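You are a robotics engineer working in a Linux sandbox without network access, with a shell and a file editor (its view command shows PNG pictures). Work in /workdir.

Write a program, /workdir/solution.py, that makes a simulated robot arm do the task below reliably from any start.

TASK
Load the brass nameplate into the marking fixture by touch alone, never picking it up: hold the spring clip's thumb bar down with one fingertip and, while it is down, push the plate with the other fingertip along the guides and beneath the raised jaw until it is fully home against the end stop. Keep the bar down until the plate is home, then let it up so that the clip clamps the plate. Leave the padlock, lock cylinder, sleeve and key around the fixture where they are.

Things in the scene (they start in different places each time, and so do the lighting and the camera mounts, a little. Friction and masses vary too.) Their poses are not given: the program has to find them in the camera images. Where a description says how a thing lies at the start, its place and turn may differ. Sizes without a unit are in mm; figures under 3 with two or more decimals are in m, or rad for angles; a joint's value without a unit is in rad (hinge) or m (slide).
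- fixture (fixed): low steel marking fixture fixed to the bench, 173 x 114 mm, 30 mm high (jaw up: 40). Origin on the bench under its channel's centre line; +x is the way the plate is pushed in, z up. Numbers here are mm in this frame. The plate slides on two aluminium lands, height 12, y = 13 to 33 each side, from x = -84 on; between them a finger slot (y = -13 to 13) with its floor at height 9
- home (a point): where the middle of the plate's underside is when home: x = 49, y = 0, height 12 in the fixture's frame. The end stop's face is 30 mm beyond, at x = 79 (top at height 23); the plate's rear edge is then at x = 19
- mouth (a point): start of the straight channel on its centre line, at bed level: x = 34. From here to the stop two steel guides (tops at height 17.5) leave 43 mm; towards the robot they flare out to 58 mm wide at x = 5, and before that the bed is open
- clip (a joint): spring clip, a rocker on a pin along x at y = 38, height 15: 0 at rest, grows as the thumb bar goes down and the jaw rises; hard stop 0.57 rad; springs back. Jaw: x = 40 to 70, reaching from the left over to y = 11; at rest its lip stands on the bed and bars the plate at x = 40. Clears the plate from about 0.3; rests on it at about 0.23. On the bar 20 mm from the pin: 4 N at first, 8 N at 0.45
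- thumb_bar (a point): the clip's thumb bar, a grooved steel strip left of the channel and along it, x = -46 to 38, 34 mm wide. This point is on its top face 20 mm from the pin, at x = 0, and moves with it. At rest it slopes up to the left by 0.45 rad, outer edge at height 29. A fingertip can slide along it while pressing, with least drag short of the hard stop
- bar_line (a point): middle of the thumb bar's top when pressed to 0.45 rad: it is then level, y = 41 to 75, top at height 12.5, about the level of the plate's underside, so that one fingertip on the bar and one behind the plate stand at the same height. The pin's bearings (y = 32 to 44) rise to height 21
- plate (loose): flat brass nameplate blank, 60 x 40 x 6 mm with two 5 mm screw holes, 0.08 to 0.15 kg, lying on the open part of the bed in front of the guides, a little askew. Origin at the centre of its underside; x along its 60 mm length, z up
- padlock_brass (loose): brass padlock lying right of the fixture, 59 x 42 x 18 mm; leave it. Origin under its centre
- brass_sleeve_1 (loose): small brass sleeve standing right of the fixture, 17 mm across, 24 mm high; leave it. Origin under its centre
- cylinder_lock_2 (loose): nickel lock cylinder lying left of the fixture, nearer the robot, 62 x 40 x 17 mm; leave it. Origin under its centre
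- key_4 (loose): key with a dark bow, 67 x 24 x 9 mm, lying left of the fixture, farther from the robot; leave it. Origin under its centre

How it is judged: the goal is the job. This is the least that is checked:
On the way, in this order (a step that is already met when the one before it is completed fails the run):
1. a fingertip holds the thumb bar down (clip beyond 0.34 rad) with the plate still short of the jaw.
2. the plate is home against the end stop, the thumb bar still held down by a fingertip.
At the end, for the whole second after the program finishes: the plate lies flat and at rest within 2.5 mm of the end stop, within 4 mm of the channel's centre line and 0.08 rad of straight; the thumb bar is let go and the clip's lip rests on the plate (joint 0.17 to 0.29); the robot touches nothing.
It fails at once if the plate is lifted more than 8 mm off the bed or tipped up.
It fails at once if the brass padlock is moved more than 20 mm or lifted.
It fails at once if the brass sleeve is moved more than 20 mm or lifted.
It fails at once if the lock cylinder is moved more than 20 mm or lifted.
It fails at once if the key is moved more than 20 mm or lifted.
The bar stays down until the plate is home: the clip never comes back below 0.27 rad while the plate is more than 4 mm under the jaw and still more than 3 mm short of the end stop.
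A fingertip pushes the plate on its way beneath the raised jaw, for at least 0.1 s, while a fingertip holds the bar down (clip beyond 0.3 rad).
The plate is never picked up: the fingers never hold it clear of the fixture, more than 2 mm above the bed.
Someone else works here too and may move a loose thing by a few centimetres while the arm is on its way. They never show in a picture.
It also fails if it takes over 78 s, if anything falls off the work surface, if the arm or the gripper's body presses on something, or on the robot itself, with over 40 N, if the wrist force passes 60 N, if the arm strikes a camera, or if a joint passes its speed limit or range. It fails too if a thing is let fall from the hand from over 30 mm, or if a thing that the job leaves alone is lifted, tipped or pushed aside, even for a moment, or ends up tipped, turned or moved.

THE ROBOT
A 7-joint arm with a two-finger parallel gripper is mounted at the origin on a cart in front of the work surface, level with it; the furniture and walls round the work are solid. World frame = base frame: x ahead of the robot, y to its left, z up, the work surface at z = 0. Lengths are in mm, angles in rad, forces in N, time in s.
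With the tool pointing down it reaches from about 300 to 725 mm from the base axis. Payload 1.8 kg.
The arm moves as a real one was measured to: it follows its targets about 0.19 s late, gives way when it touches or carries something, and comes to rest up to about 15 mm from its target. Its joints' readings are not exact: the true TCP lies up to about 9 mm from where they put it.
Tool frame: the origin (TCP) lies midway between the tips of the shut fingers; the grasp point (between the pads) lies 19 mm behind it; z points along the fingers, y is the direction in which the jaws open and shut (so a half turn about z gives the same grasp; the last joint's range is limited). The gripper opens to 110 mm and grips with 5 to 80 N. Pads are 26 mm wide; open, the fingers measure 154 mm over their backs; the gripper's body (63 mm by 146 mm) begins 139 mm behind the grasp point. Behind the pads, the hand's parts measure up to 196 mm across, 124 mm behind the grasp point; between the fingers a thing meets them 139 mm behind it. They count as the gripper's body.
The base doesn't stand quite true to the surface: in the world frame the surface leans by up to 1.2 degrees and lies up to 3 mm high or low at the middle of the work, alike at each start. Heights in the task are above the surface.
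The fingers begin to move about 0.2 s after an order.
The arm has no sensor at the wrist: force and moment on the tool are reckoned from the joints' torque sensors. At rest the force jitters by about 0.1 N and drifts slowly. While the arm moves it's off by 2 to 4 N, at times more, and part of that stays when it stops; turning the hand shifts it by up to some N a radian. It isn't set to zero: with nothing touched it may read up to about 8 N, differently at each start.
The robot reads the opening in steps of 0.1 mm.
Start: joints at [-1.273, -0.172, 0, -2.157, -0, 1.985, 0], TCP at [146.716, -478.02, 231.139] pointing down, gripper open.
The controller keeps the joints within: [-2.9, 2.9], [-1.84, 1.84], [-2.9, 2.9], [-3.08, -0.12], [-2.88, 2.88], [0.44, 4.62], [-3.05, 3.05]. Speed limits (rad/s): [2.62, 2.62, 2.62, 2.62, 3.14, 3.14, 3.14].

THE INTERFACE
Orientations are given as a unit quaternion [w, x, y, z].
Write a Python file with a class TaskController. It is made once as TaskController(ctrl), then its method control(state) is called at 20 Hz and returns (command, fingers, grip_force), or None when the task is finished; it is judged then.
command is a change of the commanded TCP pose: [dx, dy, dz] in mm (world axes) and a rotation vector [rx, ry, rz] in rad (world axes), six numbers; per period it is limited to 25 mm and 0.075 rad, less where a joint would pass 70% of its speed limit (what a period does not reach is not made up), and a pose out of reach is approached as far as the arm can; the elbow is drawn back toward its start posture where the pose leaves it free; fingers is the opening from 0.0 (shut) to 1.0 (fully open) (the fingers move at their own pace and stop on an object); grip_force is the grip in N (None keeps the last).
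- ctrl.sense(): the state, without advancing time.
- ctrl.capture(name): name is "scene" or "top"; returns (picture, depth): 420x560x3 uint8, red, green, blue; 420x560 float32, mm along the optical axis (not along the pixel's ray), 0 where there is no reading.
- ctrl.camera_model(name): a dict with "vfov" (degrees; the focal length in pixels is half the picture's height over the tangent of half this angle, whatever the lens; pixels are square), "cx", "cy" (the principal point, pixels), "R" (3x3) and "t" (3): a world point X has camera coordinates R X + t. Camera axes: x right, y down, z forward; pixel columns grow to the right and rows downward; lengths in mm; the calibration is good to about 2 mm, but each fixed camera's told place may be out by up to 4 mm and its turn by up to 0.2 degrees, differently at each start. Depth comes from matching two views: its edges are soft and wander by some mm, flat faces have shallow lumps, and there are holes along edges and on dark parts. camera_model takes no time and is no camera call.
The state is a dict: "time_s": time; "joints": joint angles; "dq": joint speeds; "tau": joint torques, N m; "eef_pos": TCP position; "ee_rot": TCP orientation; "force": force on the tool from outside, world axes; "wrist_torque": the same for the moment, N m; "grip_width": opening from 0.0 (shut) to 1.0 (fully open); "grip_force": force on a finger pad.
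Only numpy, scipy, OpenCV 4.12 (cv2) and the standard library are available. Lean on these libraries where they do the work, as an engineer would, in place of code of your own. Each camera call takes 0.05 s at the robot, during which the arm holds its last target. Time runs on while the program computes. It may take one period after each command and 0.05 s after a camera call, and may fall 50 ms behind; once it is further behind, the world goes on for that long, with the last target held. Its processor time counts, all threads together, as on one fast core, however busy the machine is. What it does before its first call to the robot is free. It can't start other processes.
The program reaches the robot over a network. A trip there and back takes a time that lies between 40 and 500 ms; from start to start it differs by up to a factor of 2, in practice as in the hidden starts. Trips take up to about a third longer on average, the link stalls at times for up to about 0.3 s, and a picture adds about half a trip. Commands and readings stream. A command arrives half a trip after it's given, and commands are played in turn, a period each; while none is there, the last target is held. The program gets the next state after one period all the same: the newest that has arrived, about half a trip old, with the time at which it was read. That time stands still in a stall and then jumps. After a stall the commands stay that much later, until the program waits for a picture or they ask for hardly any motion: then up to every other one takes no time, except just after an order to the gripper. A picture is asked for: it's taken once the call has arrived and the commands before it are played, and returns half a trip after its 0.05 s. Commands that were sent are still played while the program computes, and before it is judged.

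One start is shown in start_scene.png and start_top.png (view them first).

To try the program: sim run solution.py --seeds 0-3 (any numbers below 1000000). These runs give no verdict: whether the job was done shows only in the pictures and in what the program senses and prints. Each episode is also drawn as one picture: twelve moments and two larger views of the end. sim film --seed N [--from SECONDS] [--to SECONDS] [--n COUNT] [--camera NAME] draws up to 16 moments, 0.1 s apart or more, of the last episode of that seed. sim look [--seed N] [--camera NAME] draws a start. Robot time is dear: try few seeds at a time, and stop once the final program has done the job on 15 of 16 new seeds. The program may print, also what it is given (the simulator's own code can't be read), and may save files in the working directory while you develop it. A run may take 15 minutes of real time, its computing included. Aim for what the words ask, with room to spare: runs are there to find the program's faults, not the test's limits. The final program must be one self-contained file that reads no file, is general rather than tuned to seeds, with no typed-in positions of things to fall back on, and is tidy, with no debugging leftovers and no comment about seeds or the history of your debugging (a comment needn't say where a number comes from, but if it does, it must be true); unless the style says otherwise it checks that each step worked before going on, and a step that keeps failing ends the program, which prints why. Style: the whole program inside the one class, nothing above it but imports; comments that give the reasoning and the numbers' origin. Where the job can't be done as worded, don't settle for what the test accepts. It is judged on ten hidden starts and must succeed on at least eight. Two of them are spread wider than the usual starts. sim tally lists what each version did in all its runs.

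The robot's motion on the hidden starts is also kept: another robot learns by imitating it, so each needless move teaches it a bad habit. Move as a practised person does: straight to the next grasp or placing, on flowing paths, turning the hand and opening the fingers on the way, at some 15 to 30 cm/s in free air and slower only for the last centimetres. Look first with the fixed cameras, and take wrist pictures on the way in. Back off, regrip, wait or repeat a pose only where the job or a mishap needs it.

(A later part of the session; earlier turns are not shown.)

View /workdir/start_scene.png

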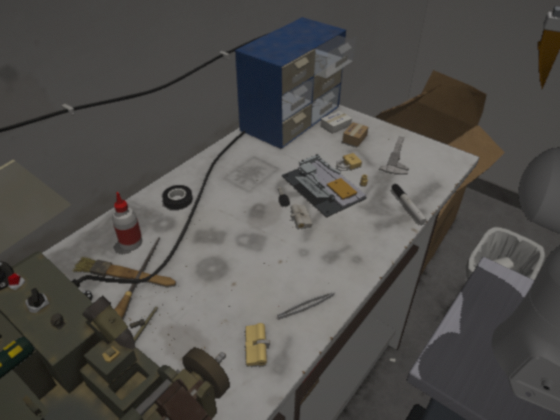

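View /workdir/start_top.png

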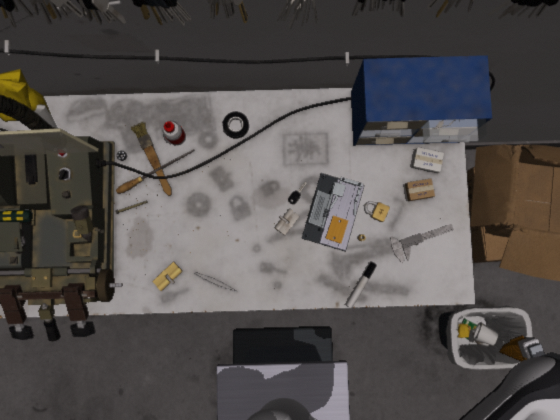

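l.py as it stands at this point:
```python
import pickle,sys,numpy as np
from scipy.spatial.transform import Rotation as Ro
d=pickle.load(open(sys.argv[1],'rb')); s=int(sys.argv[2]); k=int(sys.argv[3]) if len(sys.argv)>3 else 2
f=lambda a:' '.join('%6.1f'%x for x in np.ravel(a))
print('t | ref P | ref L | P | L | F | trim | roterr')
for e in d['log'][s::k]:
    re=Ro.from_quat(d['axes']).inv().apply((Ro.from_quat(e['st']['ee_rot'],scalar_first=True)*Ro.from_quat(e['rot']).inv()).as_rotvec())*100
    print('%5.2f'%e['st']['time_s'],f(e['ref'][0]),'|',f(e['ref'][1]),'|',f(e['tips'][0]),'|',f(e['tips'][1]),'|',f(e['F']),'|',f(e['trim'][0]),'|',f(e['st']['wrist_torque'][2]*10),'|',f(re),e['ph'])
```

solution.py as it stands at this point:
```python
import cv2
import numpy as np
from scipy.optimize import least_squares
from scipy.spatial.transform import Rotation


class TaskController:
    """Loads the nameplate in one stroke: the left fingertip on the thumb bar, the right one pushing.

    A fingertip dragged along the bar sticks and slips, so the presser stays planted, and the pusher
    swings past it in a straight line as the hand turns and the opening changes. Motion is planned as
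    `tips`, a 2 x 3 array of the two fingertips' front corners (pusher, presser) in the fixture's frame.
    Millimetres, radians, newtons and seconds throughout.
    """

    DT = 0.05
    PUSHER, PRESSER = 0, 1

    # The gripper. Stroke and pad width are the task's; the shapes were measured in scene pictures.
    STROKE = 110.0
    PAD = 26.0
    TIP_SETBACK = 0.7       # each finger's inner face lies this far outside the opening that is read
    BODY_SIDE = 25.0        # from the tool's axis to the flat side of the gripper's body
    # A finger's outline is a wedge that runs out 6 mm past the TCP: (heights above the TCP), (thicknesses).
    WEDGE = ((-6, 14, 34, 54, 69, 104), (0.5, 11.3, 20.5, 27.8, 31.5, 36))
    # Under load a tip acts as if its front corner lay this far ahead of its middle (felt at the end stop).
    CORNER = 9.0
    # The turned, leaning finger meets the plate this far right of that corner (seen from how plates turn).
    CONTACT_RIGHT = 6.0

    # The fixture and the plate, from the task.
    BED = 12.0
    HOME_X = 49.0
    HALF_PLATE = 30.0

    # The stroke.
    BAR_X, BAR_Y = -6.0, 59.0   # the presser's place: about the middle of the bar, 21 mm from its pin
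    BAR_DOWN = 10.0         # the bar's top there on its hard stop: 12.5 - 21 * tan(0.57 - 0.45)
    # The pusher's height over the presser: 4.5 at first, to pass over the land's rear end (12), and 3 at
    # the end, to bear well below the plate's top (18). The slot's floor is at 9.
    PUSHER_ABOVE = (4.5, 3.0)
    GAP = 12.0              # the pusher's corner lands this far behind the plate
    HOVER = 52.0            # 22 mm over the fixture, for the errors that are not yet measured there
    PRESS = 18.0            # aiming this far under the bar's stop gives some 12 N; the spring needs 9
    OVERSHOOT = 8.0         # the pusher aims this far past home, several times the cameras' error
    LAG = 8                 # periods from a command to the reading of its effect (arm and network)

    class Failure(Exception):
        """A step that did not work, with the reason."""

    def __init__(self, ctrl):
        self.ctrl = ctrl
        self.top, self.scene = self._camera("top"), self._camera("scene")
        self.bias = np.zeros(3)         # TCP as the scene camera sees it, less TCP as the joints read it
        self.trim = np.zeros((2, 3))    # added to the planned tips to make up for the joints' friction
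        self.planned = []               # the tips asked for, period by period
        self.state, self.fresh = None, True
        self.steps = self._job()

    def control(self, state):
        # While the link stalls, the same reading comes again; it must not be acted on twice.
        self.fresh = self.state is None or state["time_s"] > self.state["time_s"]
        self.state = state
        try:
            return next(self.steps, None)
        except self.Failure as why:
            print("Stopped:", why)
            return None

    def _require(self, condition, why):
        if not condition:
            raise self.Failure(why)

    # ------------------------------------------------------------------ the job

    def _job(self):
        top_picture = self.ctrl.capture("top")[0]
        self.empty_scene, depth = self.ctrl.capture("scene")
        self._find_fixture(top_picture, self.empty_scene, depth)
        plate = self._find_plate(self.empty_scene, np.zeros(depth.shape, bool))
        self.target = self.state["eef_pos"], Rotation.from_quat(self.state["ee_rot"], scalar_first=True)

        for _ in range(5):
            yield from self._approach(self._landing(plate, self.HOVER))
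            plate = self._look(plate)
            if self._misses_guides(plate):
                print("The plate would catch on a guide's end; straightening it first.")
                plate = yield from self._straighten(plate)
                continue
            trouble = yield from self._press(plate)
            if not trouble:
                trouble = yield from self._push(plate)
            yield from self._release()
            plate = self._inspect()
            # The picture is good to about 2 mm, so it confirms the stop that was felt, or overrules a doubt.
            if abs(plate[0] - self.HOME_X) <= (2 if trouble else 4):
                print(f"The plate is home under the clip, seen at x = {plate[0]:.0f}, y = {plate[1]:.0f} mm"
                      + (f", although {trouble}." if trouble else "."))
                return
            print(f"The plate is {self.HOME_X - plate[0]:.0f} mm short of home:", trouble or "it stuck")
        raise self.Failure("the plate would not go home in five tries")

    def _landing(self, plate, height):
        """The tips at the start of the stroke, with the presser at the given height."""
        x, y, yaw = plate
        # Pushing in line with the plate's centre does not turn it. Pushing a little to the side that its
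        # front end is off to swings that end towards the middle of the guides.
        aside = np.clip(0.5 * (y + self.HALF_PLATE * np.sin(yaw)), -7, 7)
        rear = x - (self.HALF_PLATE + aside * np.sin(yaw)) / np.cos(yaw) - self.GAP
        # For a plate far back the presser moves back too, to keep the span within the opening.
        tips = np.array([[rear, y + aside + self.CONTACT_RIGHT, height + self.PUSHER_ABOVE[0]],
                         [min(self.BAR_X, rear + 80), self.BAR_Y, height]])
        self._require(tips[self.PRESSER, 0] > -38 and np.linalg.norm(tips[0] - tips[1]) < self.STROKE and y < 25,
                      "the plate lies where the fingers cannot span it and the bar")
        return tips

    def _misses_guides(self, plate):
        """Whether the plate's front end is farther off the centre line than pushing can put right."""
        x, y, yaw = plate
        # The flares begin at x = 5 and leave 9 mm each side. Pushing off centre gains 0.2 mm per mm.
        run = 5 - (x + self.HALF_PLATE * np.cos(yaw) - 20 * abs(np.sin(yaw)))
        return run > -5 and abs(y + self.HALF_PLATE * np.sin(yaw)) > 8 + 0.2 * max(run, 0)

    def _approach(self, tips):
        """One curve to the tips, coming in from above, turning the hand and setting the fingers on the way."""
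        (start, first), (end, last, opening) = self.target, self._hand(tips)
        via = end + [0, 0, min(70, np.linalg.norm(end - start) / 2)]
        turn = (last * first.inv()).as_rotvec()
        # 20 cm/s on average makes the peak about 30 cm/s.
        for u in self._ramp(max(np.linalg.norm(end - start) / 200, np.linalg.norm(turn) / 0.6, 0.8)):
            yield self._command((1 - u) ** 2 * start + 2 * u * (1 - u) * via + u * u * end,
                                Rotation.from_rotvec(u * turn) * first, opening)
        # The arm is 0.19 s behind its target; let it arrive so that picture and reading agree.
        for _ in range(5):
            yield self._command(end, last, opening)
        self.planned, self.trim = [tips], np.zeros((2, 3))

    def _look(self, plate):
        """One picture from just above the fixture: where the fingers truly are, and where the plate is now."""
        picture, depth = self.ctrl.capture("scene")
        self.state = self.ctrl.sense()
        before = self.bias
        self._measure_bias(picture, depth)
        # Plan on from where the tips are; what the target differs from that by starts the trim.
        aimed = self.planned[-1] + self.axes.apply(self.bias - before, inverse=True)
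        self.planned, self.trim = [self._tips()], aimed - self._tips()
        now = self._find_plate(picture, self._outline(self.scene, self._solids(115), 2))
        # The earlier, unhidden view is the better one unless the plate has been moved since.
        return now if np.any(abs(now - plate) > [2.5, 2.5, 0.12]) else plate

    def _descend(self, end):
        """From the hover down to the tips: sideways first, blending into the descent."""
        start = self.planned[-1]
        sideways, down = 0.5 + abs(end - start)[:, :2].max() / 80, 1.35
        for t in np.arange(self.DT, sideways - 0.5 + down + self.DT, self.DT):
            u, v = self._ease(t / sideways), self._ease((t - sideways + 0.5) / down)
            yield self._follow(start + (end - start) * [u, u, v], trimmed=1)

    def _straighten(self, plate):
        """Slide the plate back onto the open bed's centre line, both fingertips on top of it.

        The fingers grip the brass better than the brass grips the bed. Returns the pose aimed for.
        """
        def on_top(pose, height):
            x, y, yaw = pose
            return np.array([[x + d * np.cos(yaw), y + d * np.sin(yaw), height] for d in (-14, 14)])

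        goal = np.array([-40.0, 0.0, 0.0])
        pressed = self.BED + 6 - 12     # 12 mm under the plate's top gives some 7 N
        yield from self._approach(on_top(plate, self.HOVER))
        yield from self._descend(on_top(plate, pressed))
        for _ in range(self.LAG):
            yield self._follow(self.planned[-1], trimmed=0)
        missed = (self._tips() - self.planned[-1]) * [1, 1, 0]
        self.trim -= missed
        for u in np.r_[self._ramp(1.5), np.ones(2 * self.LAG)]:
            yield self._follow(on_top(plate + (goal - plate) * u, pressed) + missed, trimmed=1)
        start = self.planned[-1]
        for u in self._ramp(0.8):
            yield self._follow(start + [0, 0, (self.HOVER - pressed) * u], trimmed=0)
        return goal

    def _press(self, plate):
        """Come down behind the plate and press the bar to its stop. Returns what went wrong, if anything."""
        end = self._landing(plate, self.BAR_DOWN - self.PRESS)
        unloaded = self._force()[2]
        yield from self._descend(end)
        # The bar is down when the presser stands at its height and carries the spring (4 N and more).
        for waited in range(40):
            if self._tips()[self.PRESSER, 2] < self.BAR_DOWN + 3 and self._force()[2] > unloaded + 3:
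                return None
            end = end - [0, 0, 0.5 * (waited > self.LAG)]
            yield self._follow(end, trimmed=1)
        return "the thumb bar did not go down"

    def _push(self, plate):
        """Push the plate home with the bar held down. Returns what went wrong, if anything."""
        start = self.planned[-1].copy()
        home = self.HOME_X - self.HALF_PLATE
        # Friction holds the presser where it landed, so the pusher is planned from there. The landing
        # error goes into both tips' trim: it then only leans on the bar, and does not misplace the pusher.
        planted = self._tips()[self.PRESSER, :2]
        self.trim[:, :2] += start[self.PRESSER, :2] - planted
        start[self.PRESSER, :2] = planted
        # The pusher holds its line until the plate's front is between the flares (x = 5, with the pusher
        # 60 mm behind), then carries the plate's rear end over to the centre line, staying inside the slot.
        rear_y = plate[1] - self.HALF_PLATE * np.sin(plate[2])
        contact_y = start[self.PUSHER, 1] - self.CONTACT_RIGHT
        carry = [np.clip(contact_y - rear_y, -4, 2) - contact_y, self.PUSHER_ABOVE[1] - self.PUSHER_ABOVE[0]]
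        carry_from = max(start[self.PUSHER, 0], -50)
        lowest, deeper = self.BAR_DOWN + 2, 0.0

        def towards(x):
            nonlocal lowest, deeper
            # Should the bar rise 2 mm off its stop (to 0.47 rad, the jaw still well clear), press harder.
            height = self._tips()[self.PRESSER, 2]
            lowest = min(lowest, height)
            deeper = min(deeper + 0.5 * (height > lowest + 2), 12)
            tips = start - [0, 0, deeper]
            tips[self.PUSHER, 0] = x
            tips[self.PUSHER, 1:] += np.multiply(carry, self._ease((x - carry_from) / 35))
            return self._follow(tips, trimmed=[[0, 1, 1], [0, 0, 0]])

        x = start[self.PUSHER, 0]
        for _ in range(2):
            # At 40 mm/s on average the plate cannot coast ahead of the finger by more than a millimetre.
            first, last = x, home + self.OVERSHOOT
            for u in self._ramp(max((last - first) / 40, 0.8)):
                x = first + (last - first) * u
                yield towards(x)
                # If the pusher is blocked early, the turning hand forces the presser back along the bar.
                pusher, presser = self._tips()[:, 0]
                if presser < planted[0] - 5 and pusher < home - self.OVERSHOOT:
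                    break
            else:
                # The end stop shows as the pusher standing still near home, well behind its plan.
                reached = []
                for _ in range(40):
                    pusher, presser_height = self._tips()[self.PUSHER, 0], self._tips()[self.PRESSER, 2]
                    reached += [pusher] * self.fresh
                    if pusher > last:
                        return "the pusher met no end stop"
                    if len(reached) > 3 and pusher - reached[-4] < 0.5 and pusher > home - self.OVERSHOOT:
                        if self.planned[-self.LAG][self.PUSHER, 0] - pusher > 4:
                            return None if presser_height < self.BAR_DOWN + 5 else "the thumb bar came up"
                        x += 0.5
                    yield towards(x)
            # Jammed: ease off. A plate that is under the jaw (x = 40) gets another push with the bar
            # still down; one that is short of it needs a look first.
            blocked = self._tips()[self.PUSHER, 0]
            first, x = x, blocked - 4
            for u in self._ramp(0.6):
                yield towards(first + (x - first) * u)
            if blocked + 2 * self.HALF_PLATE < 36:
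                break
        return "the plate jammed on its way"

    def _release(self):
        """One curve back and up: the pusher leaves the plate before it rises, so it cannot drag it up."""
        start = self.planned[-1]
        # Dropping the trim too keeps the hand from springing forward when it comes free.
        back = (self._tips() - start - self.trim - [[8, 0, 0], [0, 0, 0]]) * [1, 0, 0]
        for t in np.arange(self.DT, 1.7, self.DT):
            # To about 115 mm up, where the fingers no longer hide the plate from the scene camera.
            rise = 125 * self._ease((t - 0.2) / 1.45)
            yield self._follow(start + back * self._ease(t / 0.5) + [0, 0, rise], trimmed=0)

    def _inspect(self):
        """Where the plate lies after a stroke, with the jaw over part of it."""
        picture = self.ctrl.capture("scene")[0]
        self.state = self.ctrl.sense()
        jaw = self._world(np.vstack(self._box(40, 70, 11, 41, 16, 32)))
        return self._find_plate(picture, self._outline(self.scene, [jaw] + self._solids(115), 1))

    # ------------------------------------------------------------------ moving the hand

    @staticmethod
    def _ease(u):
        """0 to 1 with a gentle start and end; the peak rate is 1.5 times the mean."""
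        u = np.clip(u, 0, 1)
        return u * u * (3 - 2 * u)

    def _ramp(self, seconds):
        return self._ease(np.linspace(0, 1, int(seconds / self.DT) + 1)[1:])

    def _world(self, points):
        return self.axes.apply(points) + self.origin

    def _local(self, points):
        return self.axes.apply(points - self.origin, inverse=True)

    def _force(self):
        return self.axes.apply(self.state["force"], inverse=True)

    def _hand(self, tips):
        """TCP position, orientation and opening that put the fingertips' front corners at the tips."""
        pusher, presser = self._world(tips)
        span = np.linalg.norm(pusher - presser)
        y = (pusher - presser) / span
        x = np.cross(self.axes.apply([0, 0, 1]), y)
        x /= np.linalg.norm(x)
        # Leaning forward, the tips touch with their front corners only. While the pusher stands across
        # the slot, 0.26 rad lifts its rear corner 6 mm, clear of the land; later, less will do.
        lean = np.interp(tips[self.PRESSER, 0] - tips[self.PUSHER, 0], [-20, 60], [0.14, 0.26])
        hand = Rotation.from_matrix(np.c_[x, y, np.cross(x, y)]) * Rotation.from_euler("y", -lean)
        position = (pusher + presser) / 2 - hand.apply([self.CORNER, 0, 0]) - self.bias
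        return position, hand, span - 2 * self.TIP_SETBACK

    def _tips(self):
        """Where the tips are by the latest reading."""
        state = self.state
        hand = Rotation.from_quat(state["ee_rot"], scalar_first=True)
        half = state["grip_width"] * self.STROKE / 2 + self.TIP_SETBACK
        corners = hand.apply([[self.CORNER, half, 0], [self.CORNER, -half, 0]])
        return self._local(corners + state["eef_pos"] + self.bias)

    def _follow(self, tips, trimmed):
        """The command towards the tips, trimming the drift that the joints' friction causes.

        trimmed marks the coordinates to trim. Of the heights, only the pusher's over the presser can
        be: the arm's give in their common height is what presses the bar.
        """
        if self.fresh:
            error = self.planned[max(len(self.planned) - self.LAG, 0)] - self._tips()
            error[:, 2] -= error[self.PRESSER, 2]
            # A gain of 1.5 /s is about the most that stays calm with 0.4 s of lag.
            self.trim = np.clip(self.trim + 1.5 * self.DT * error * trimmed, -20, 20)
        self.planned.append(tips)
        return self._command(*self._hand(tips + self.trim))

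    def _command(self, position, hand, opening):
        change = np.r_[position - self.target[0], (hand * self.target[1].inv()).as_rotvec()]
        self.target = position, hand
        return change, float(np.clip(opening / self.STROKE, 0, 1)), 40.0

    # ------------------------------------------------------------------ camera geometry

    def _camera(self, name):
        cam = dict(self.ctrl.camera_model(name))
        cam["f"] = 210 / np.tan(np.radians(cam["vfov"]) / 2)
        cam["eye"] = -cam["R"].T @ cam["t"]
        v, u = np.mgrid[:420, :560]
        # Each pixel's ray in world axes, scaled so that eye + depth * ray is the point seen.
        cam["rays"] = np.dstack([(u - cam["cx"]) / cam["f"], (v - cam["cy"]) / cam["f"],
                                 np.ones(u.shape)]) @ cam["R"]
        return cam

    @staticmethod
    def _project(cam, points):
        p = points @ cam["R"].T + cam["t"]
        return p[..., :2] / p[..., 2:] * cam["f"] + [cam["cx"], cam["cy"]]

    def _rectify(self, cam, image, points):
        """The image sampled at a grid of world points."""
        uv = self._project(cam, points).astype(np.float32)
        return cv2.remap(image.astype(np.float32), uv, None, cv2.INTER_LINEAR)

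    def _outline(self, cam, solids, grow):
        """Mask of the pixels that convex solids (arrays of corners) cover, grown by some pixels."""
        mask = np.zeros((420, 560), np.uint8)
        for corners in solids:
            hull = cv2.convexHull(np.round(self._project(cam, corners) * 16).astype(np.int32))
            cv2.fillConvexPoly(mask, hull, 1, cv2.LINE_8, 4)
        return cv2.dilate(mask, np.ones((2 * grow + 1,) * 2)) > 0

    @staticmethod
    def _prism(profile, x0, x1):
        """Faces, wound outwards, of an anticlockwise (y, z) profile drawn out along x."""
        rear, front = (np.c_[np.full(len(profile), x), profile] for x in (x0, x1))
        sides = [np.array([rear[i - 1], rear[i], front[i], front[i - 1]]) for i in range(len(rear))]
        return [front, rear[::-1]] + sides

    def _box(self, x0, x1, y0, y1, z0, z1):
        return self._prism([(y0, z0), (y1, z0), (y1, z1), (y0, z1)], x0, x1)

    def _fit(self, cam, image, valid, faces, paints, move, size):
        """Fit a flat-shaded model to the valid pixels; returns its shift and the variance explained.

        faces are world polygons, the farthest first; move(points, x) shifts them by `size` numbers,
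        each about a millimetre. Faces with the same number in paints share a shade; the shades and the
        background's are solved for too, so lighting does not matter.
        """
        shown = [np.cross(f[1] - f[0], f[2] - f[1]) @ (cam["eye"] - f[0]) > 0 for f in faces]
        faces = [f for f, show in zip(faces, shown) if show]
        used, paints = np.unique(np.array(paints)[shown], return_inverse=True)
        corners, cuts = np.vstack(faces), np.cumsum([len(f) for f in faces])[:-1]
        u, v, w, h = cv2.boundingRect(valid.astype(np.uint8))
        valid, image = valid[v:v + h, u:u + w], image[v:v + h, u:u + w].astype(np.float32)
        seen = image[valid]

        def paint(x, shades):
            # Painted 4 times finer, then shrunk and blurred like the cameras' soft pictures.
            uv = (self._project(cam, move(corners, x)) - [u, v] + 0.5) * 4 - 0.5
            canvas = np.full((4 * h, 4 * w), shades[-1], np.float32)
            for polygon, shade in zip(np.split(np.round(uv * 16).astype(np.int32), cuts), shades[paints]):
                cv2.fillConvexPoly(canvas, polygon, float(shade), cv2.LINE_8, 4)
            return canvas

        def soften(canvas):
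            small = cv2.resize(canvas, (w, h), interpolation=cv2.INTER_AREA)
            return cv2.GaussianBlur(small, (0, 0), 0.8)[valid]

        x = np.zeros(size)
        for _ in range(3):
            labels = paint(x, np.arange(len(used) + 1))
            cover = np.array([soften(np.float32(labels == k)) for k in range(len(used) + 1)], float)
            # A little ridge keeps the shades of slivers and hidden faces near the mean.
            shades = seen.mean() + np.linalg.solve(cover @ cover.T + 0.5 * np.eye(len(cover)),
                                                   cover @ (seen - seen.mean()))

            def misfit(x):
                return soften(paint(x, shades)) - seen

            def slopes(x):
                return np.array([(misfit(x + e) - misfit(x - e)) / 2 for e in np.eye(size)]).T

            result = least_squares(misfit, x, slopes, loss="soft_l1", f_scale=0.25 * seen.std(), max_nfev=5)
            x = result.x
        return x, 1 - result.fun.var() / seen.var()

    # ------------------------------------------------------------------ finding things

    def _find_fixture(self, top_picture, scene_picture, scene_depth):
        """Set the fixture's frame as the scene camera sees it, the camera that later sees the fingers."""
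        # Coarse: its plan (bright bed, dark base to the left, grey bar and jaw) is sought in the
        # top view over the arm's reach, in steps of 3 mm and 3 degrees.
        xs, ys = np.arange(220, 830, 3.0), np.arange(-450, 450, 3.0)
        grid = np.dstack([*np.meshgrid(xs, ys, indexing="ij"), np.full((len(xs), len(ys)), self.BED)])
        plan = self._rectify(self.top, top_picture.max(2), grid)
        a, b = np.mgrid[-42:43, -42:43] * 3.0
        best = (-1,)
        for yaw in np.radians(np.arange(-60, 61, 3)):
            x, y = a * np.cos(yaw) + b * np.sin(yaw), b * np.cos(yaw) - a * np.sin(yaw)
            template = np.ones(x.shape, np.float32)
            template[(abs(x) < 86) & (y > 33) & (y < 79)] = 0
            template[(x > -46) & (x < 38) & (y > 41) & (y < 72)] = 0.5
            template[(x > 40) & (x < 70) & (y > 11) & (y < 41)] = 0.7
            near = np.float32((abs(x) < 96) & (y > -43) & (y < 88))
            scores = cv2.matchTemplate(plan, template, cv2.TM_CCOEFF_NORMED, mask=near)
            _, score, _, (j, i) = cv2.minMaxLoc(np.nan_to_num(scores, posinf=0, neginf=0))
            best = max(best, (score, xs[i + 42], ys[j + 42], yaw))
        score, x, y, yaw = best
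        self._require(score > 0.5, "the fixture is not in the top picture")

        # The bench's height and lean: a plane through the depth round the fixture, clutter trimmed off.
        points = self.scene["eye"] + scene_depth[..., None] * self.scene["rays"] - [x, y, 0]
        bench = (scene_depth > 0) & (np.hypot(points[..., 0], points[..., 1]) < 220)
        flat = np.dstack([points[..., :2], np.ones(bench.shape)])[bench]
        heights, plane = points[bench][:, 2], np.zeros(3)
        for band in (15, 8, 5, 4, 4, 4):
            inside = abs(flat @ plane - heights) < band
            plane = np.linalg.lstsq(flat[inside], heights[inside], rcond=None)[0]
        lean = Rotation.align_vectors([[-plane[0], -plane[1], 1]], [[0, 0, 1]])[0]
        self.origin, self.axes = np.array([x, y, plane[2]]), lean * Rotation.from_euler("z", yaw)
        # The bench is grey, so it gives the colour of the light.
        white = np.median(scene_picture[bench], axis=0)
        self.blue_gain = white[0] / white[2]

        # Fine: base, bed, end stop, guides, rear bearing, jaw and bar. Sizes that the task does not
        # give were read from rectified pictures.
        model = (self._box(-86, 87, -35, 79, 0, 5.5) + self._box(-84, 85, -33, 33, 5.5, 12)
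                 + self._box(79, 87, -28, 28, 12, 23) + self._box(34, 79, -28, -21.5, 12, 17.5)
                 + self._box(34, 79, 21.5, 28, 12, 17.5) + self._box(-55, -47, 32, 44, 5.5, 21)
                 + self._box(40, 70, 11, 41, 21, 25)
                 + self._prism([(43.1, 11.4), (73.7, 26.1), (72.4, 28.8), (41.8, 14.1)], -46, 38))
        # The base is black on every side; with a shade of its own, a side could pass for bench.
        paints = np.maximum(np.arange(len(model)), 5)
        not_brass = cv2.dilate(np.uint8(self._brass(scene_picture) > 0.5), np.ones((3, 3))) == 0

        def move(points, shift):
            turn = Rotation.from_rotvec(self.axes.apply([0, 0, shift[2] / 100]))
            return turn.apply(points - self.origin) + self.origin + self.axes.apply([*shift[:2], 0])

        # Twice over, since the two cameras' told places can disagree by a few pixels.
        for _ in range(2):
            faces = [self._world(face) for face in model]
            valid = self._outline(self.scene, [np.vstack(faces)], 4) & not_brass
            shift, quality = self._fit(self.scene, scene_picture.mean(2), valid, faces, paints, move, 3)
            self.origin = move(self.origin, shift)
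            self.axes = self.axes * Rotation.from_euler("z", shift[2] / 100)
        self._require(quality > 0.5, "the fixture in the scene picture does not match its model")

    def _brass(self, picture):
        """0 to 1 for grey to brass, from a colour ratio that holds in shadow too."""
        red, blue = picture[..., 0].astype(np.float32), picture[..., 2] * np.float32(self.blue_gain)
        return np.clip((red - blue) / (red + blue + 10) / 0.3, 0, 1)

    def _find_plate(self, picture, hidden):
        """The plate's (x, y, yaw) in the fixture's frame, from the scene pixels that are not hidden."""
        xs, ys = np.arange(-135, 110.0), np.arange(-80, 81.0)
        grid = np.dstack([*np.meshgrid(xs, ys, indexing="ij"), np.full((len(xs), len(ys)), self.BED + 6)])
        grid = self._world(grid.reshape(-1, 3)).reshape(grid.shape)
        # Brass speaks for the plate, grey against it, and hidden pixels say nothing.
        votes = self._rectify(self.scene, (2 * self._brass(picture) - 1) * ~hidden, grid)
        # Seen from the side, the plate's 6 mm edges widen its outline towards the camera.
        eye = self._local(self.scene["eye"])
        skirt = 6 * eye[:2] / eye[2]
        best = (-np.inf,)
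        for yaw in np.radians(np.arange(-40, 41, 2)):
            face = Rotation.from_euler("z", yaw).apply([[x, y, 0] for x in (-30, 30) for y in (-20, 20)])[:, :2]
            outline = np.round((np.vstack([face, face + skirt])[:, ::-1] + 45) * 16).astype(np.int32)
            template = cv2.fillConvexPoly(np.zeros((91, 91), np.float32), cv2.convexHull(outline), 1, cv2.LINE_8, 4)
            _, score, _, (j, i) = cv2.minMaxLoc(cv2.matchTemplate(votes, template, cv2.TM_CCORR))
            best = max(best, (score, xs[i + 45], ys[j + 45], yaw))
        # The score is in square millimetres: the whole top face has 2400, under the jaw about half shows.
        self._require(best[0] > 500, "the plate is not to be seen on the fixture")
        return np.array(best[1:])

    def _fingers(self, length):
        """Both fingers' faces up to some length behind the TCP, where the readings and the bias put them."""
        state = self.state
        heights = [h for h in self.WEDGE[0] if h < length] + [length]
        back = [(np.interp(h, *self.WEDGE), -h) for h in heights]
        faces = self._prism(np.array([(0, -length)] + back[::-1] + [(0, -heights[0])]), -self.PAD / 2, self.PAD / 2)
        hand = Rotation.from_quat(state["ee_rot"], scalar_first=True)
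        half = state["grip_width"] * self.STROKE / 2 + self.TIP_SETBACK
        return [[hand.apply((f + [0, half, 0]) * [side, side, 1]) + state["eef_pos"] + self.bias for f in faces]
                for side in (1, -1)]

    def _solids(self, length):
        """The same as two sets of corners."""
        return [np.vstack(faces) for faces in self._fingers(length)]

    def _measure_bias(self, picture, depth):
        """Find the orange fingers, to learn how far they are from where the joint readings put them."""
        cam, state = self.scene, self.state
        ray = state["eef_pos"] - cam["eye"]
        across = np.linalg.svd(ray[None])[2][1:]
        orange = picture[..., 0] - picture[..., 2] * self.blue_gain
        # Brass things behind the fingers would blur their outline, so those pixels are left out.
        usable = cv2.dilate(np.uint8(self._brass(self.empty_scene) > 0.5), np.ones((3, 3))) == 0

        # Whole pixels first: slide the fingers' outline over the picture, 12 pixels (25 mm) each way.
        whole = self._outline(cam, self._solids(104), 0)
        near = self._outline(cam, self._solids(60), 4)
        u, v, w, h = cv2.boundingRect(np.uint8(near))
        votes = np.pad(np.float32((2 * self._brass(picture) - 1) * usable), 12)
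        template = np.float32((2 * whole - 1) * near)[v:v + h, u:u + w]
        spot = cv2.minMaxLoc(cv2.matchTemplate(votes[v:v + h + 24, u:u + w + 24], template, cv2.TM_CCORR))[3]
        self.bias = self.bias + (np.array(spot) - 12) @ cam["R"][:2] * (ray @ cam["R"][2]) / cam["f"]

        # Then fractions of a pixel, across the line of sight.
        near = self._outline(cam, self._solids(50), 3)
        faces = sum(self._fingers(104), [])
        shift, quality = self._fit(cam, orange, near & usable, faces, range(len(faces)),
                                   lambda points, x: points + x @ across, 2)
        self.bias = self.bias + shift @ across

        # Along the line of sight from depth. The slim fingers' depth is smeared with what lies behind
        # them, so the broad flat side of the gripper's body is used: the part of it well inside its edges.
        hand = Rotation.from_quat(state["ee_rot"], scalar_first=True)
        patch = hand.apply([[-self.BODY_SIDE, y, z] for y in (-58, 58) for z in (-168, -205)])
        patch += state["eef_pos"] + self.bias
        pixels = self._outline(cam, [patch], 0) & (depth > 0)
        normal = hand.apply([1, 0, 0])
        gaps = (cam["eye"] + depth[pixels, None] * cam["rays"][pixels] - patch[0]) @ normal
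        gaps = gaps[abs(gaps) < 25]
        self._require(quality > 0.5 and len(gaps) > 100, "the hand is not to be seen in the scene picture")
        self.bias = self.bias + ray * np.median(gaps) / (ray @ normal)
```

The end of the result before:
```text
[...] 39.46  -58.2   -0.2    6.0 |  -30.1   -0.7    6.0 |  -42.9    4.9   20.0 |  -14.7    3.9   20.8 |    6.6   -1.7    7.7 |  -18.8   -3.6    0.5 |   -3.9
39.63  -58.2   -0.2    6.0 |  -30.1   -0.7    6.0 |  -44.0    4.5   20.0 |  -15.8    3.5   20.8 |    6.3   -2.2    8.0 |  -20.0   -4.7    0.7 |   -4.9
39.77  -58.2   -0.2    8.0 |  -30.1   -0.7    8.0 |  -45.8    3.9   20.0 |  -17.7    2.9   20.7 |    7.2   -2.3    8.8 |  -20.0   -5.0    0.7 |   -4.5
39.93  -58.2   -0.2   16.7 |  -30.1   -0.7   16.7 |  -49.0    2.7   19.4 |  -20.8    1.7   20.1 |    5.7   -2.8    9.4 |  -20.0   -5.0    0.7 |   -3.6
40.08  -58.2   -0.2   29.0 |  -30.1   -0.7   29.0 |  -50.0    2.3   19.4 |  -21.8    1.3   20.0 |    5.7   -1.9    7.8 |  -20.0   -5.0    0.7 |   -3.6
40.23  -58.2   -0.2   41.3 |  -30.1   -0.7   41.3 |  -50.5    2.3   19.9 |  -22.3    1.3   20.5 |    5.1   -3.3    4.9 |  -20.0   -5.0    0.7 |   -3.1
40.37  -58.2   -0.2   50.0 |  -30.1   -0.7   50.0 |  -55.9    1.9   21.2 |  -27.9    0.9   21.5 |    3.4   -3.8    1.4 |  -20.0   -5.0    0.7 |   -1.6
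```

```bash
cd /workdir; python3 - <<'E'
s=open('solution.py').read()
def between(a,b,new):
    global s
    i=s.index(a); j=s.index(b,i); s=s[:i]+new+s[j:]
def rep(a,b):
    global s
    assert a in s,a
    s=s.replace(a,b)
between("    def _straighten(","    def _press(",'''    def _straighten(self, plate):
        """Nudge the plate back onto the open bed and square, a flat pad at each of its ends.

        The pads stay 2 mm wider than the plate, so it is never gripped. Returns the pose aimed for.
        """
        def bracket(x, y, yaw, half, height):
            corners = [[-half, -self.CORNER, height], [half, -self.CORNER, height]]
            return Rotation.from_euler("z", yaw).apply(corners) + [x, y, 0]

        # Turned only half as far as the plate and kept near the centre line, the front pad fits between
        # the flares; it comes down 7 mm clear of the plate's foremost corner.
        yaw = plate[2] / 2
        half = self.HALF_PLATE * np.cos(yaw) + 20 * abs(np.sin(yaw)) + 7
        y = np.clip(plate[1] + half * np.sin(yaw), -6, 6) - half * np.sin(yaw)
        wide, close = np.array([plate[0], y, yaw, half]), np.array([-44, 0, 0, self.HALF_PLATE + 1])
        low = self.BED + 2
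        self.upright = True
        yield from self._approach(bracket(*wide, self.HOVER))
        yield from self._descend(bracket(*wide, low))
        for u in np.r_[np.zeros(self.LAG), self._ramp(1.5), np.ones(self.LAG)]:
            yield self._follow(bracket(*(wide + (close - wide) * u), low), trimmed=1)
        for t in np.arange(self.DT, 1.2, self.DT):
            half, height = close[3] + 8 * self._ease(t / 0.3), low + (self.HOVER - low) * self._ease((t - 0.3) / 0.8)
            yield self._follow(bracket(*close[:3], half, height), trimmed=0)
        self.upright = False
        return close[:3]

''')
rep("""[-20, 60], [0.14, 0.26])
""","""[-20, 60], [0.14, 0.26])
        if self.upright:
            lean = 0.0
""")
rep("""            error[:, 2] -= error[self.PRESSER, 2]
""","""            if not self.upright:
                error[:, 2] -= error[self.PRESSER, 2]
""")
rep("""Of the heights, only the pusher's over the presser can
        be: the arm's give in their common height is what presses the bar.""","""In a stroke, only the pusher's height over the presser
        counts, since the arm's give in their common height is what presses the bar.""")
rep("""        self.state, self.fresh =""","""        self.upright = False            # true while the flat pads, not the corners, work on the plate
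        self.state, self.fresh =""")
open('solution.py','w').write(s)
E
cat solution.py wrap.txt f1.txt > dev1.py; sed 's/s.CONTACT_RIGHT = -1.0/s.CONTACT_RIGHT = 13.0/' dev1.py > dev2.py
sim run dev1.py --seeds 7; sim run dev2.py --seeds 10;  python3 l.py data/r42568.pkl 0 5 | grep -E "_straighten" | cut -c1-150 | head -26
```

```text
seed 7: ran (40.16 s, 0.27 s of it while the program computed)
  peaks (forces smoothed over 0.04 s; joint_speed as a share of its limit): {'wrist_N': 17.46, 'joint_speed': 0.37}
  printed:
    0.00 plate [-41.   3.   0.]
    5.07 bias [-3.25  0.09 -4.6 ] fixture [529.77 108.37  -3.56] -0.19
    5.07 plate [-43.     2.     0.07]
    10.68 plate [-22.     7.     0.21]
    The plate is 71 mm short of home: the plate jammed on its way
    12.12 bias [-2.15  0.27 -2.69] fixture [529.77 108.37  -3.56] -0.19
    12.12 plate [-22.     6.     0.24]
    The plate would catch on a guide's end; straightening it first.
    19.66 bias [-3.48 -1.96 -3.71] fixture [529.77 108.37  -3.56] -0.19
    19.66 plate [-45.  11.   0.]
    25.72 plate [-12.    8.   -0.1]
    The plate is 61 mm short of home: the plate jammed on its way
    27.06 bias [-3.01 -0.03 -4.51] fixture [529.77 108.37  -3.56] -0.19
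    27.06 plate [-12.    7.   -0.1]
    32.24 plate [-13.     9.    -0.14]
    The plate is 62 mm short of home: the plate jammed on its way
    33.64 bias [-3.09  0.09 -4.82] fixture [529.77 108.37  -3.56] -0.19
    33.64 plate [-13.     8.    -0.14]
    38.79 plate [-13.    10.    -0.17]
    The plate is 62 mm short of home: the plate jammed on its way
    Stopped: the plate would not go home in five tries
    data/r42568.pkl
seed 7 drawn, picture: /workdir/pics/film_27_7.png
1 run
seed 10: ran (43.88 s, 0.25 s of it while the program computed)
  peaks (forces smoothed over 0.04 s; joint_speed as a share of its limit): {'wrist_N': 23.52, 'joint_speed': 0.32}
  printed:
    0.00 plate [-39.  -4.   0.]
    4.09 bias [-1.61  3.76 -0.2 ] fixture [ 504.73 -108.65   -1.33] -0.26
    4.09 plate [-40.    -4.     0.07]
    10.30 plate [-13.    -1.    -0.59]
    The plate is 62 mm short of home: the plate jammed on its way
    11.92 bias [-1.7   3.31  0.95] fixture [ 504.73 -108.65   -1.33] -0.26
    11.92 plate [-14.     0.    -0.59]
    The plate would catch on a guide's end; straightening it first.
    20.48 bias [-3.28  4.07  3.6 ] fixture [ 504.73 -108.65   -1.33] -0.26
    20.48 plate [-50.  -7.   0.]
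    26.49 plate [-18.    -4.    -0.45]
    The plate is 67 mm short of home: the plate jammed on its way
    28.02 bias [-1.93  3.55  0.58] fixture [ 504.73 -108.65   -1.33] -0.26
    28.02 plate [-18.    -4.    -0.45]
    The plate would catch on a guide's end; straightening it first.
    36.46 bias [-2.68  3.03  2.58] fixture [ 504.73 -108.65   -1.33] -0.26
    36.46 plate [-48.  -9.   0.]
    42.43 plate [-10.  -8.   0.]
    The plate is 59 mm short of home: the plate jammed on its way
    Stopped: the plate would not go home in five tries
    data/r68356.pkl
seed 10 drawn, picture: /workdir/pics/film_28_10.png
1 run
12.32  -64.0   16.8   60.1 |   -5.1   57.8   54.7 |  -64.3   16.9   59.9 |   -5.2   57.7   54.4 |    3.1   -3.5    0.1 |   -1.0    3.3   -1.7 |   -1.4
12.56  -64.0   16.8   60.1 |   -5.1   57.8   54.7 |  -63.6   15.3   59.7 |    0.5   56.7   54.0 |    0.8   -1.3   -0.1 |   -1.0    3.3   -1.7 |   -0.7
12.82  -64.0   16.8   60.1 |   -5.1   57.8   54.7 |  -54.0    0.1   61.1 |   17.2   31.2   55.8 |    1.9   -2.6   -0.4 |   -1.0    3.3   -1.7 |   -0.5
13.07  -64.0   16.8   60.1 |   -5.1   57.8   54.7 |  -53.4   -9.7   58.7 |   22.3    7.8   55.3 |    2.1   -2.3    1.3 |   -1.0    3.3   -1.7 |   -0.2
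13.31  -59.8  -11.1   50.7 |   17.7   -3.0   50.7 |  -59.5   -6.0   50.4 |   17.5    4.3   48.3 |    2.5   -3.5    1.4 |   -0.3   -1.0    0.1 |   -0.6
13.55  -59.8  -11.1   44.0 |   17.7   -3.0   44.0 |  -59.8   -7.0   49.1 |   17.5    1.9   47.2 |    2.3   -3.1    0.7 |   -0.1   -2.8    1.2 |   -0.3
13.82  -59.8  -11.1   34.1 |   17.7   -3.0   34.1 |  -57.6   -9.3   46.9 |   19.9   -1.4   45.9 |    1.9   -2.6    1.1 |   -0.7   -3.8    2.0 |   -0.3
14.07  -59.8  -11.1   23.9 |   17.7   -3.0   23.9 |  -58.6  -10.9   40.8 |   18.9   -3.3   40.5 |    3.0   -2.6   -0.2 |   -1.4   -4.1    2.2 |    0.1
14.32  -59.8  -11.1   16.3 |   17.7   -3.0   16.3 |  -61.2  -12.8   34.0 |   16.4   -5.2   34.3 |    1.6   -4.4    1.8 |   -1.2   -3.8    1.2 |   -1.0
14.58  -59.8  -11.1   14.0 |   17.7   -3.0   14.0 |  -63.1  -14.1   26.3 |   14.5   -6.5   26.9 |    1.4   -4.4    0.0 |   -0.2   -2.8   -0.9 |   -1.2
14.82  -59.8  -11.1   14.0 |   17.7   -3.0   14.0 |  -62.4  -14.3   19.5 |   15.1   -6.7   20.2 |    2.3   -5.3    2.7 |    1.0   -1.6   -3.0 |   -1.5
15.08  -60.2  -11.0   14.0 |   16.8   -3.1   14.0 |  -61.5  -14.1   17.6 |   16.0   -6.4   18.4 |    2.7   -4.2    1.1 |    1.6   -0.5   -4.6 |   -0.8
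15.32  -62.5  -10.6   14.0 |   12.3   -4.1   14.0 |  -61.5  -14.0   14.8 |   15.9   -6.4   15.5 |    2.7   -4.5    2.7 |    2.2    0.4   -5.1 |   -0.8
15.57  -65.9  -10.1   14.0 |    5.4   -5.6   14.0 |  -61.1  -13.8   14.7 |   15.6   -6.2   15.4 |    1.9   -5.4    3.3 |    2.6    1.5   -5.4 |   -1.2
15.83  -69.7   -9.6   14.0 |   -2.2   -7.1   14.0 |  -60.3  -12.6   14.6 |   13.9   -6.2   15.3 |    2.1   -5.0    2.8 |    1.8    2.4   -5.6 |   -0.9
16.05  -72.9   -9.2   14.0 |   -8.7   -8.3   14.0 |  -59.6  -10.4   14.5 |   11.4   -5.8   15.1 |    3.1   -5.8    2.9 |   -0.5    2.9   -5.8 |   -1.1
16.32  -74.8   -9.0   14.0 |  -12.6   -8.9   14.0 |  -59.9   -7.0   13.8 |    6.8   -4.8   14.2 |    5.0   -5.0    3.1 |   -4.1    2.4   -5.9 |   -0.7
16.58  -75.0   -9.0   14.0 |  -13.0   -9.0   14.0 |  -60.3   -7.2   12.6 |    2.7   -6.7   13.0 |    4.3   -5.2    3.8 |   -8.9    1.5   -5.5 |   -0.5
16.82  -75.0   -9.0   14.0 |  -13.0   -9.0   14.0 |  -62.7   -7.3   12.5 |   -1.4   -7.5   13.0 |    7.1   -5.1    2.5 |  -13.8    0.9   -4.9 |    0.2
17.07  -82.4   -9.0   14.0 |   -5.6   -9.0   14.0 |  -67.3   -7.5   12.6 |   -6.2   -7.7   12.9 |    6.4   -4.9    2.6 |  -13.8    0.9   -4.9 |   -0.3
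17.32  -83.0   -9.0   19.9 |   -5.0   -9.0   19.9 |  -72.1   -7.7   12.7 |  -10.3   -7.9   13.0 |    5.9   -4.7    3.2 |  -13.8    0.9   -4.9 |   -0.3
17.58  -83.0   -9.0   36.5 |   -5.0   -9.0   36.5 |  -86.2   -7.7   13.2 |   -9.8   -7.7   13.2 |    3.4   -3.1    2.6 |  -13.8    0.9   -4.9 |    0.4
17.82  -83.0   -9.0   50.4 |   -5.0   -9.0   50.4 |  -86.5   -7.4   14.5 |   -9.4   -7.4   14.7 |    2.4   -2.8   -1.2 |  -13.8    0.9   -4.9 |    0.1
```

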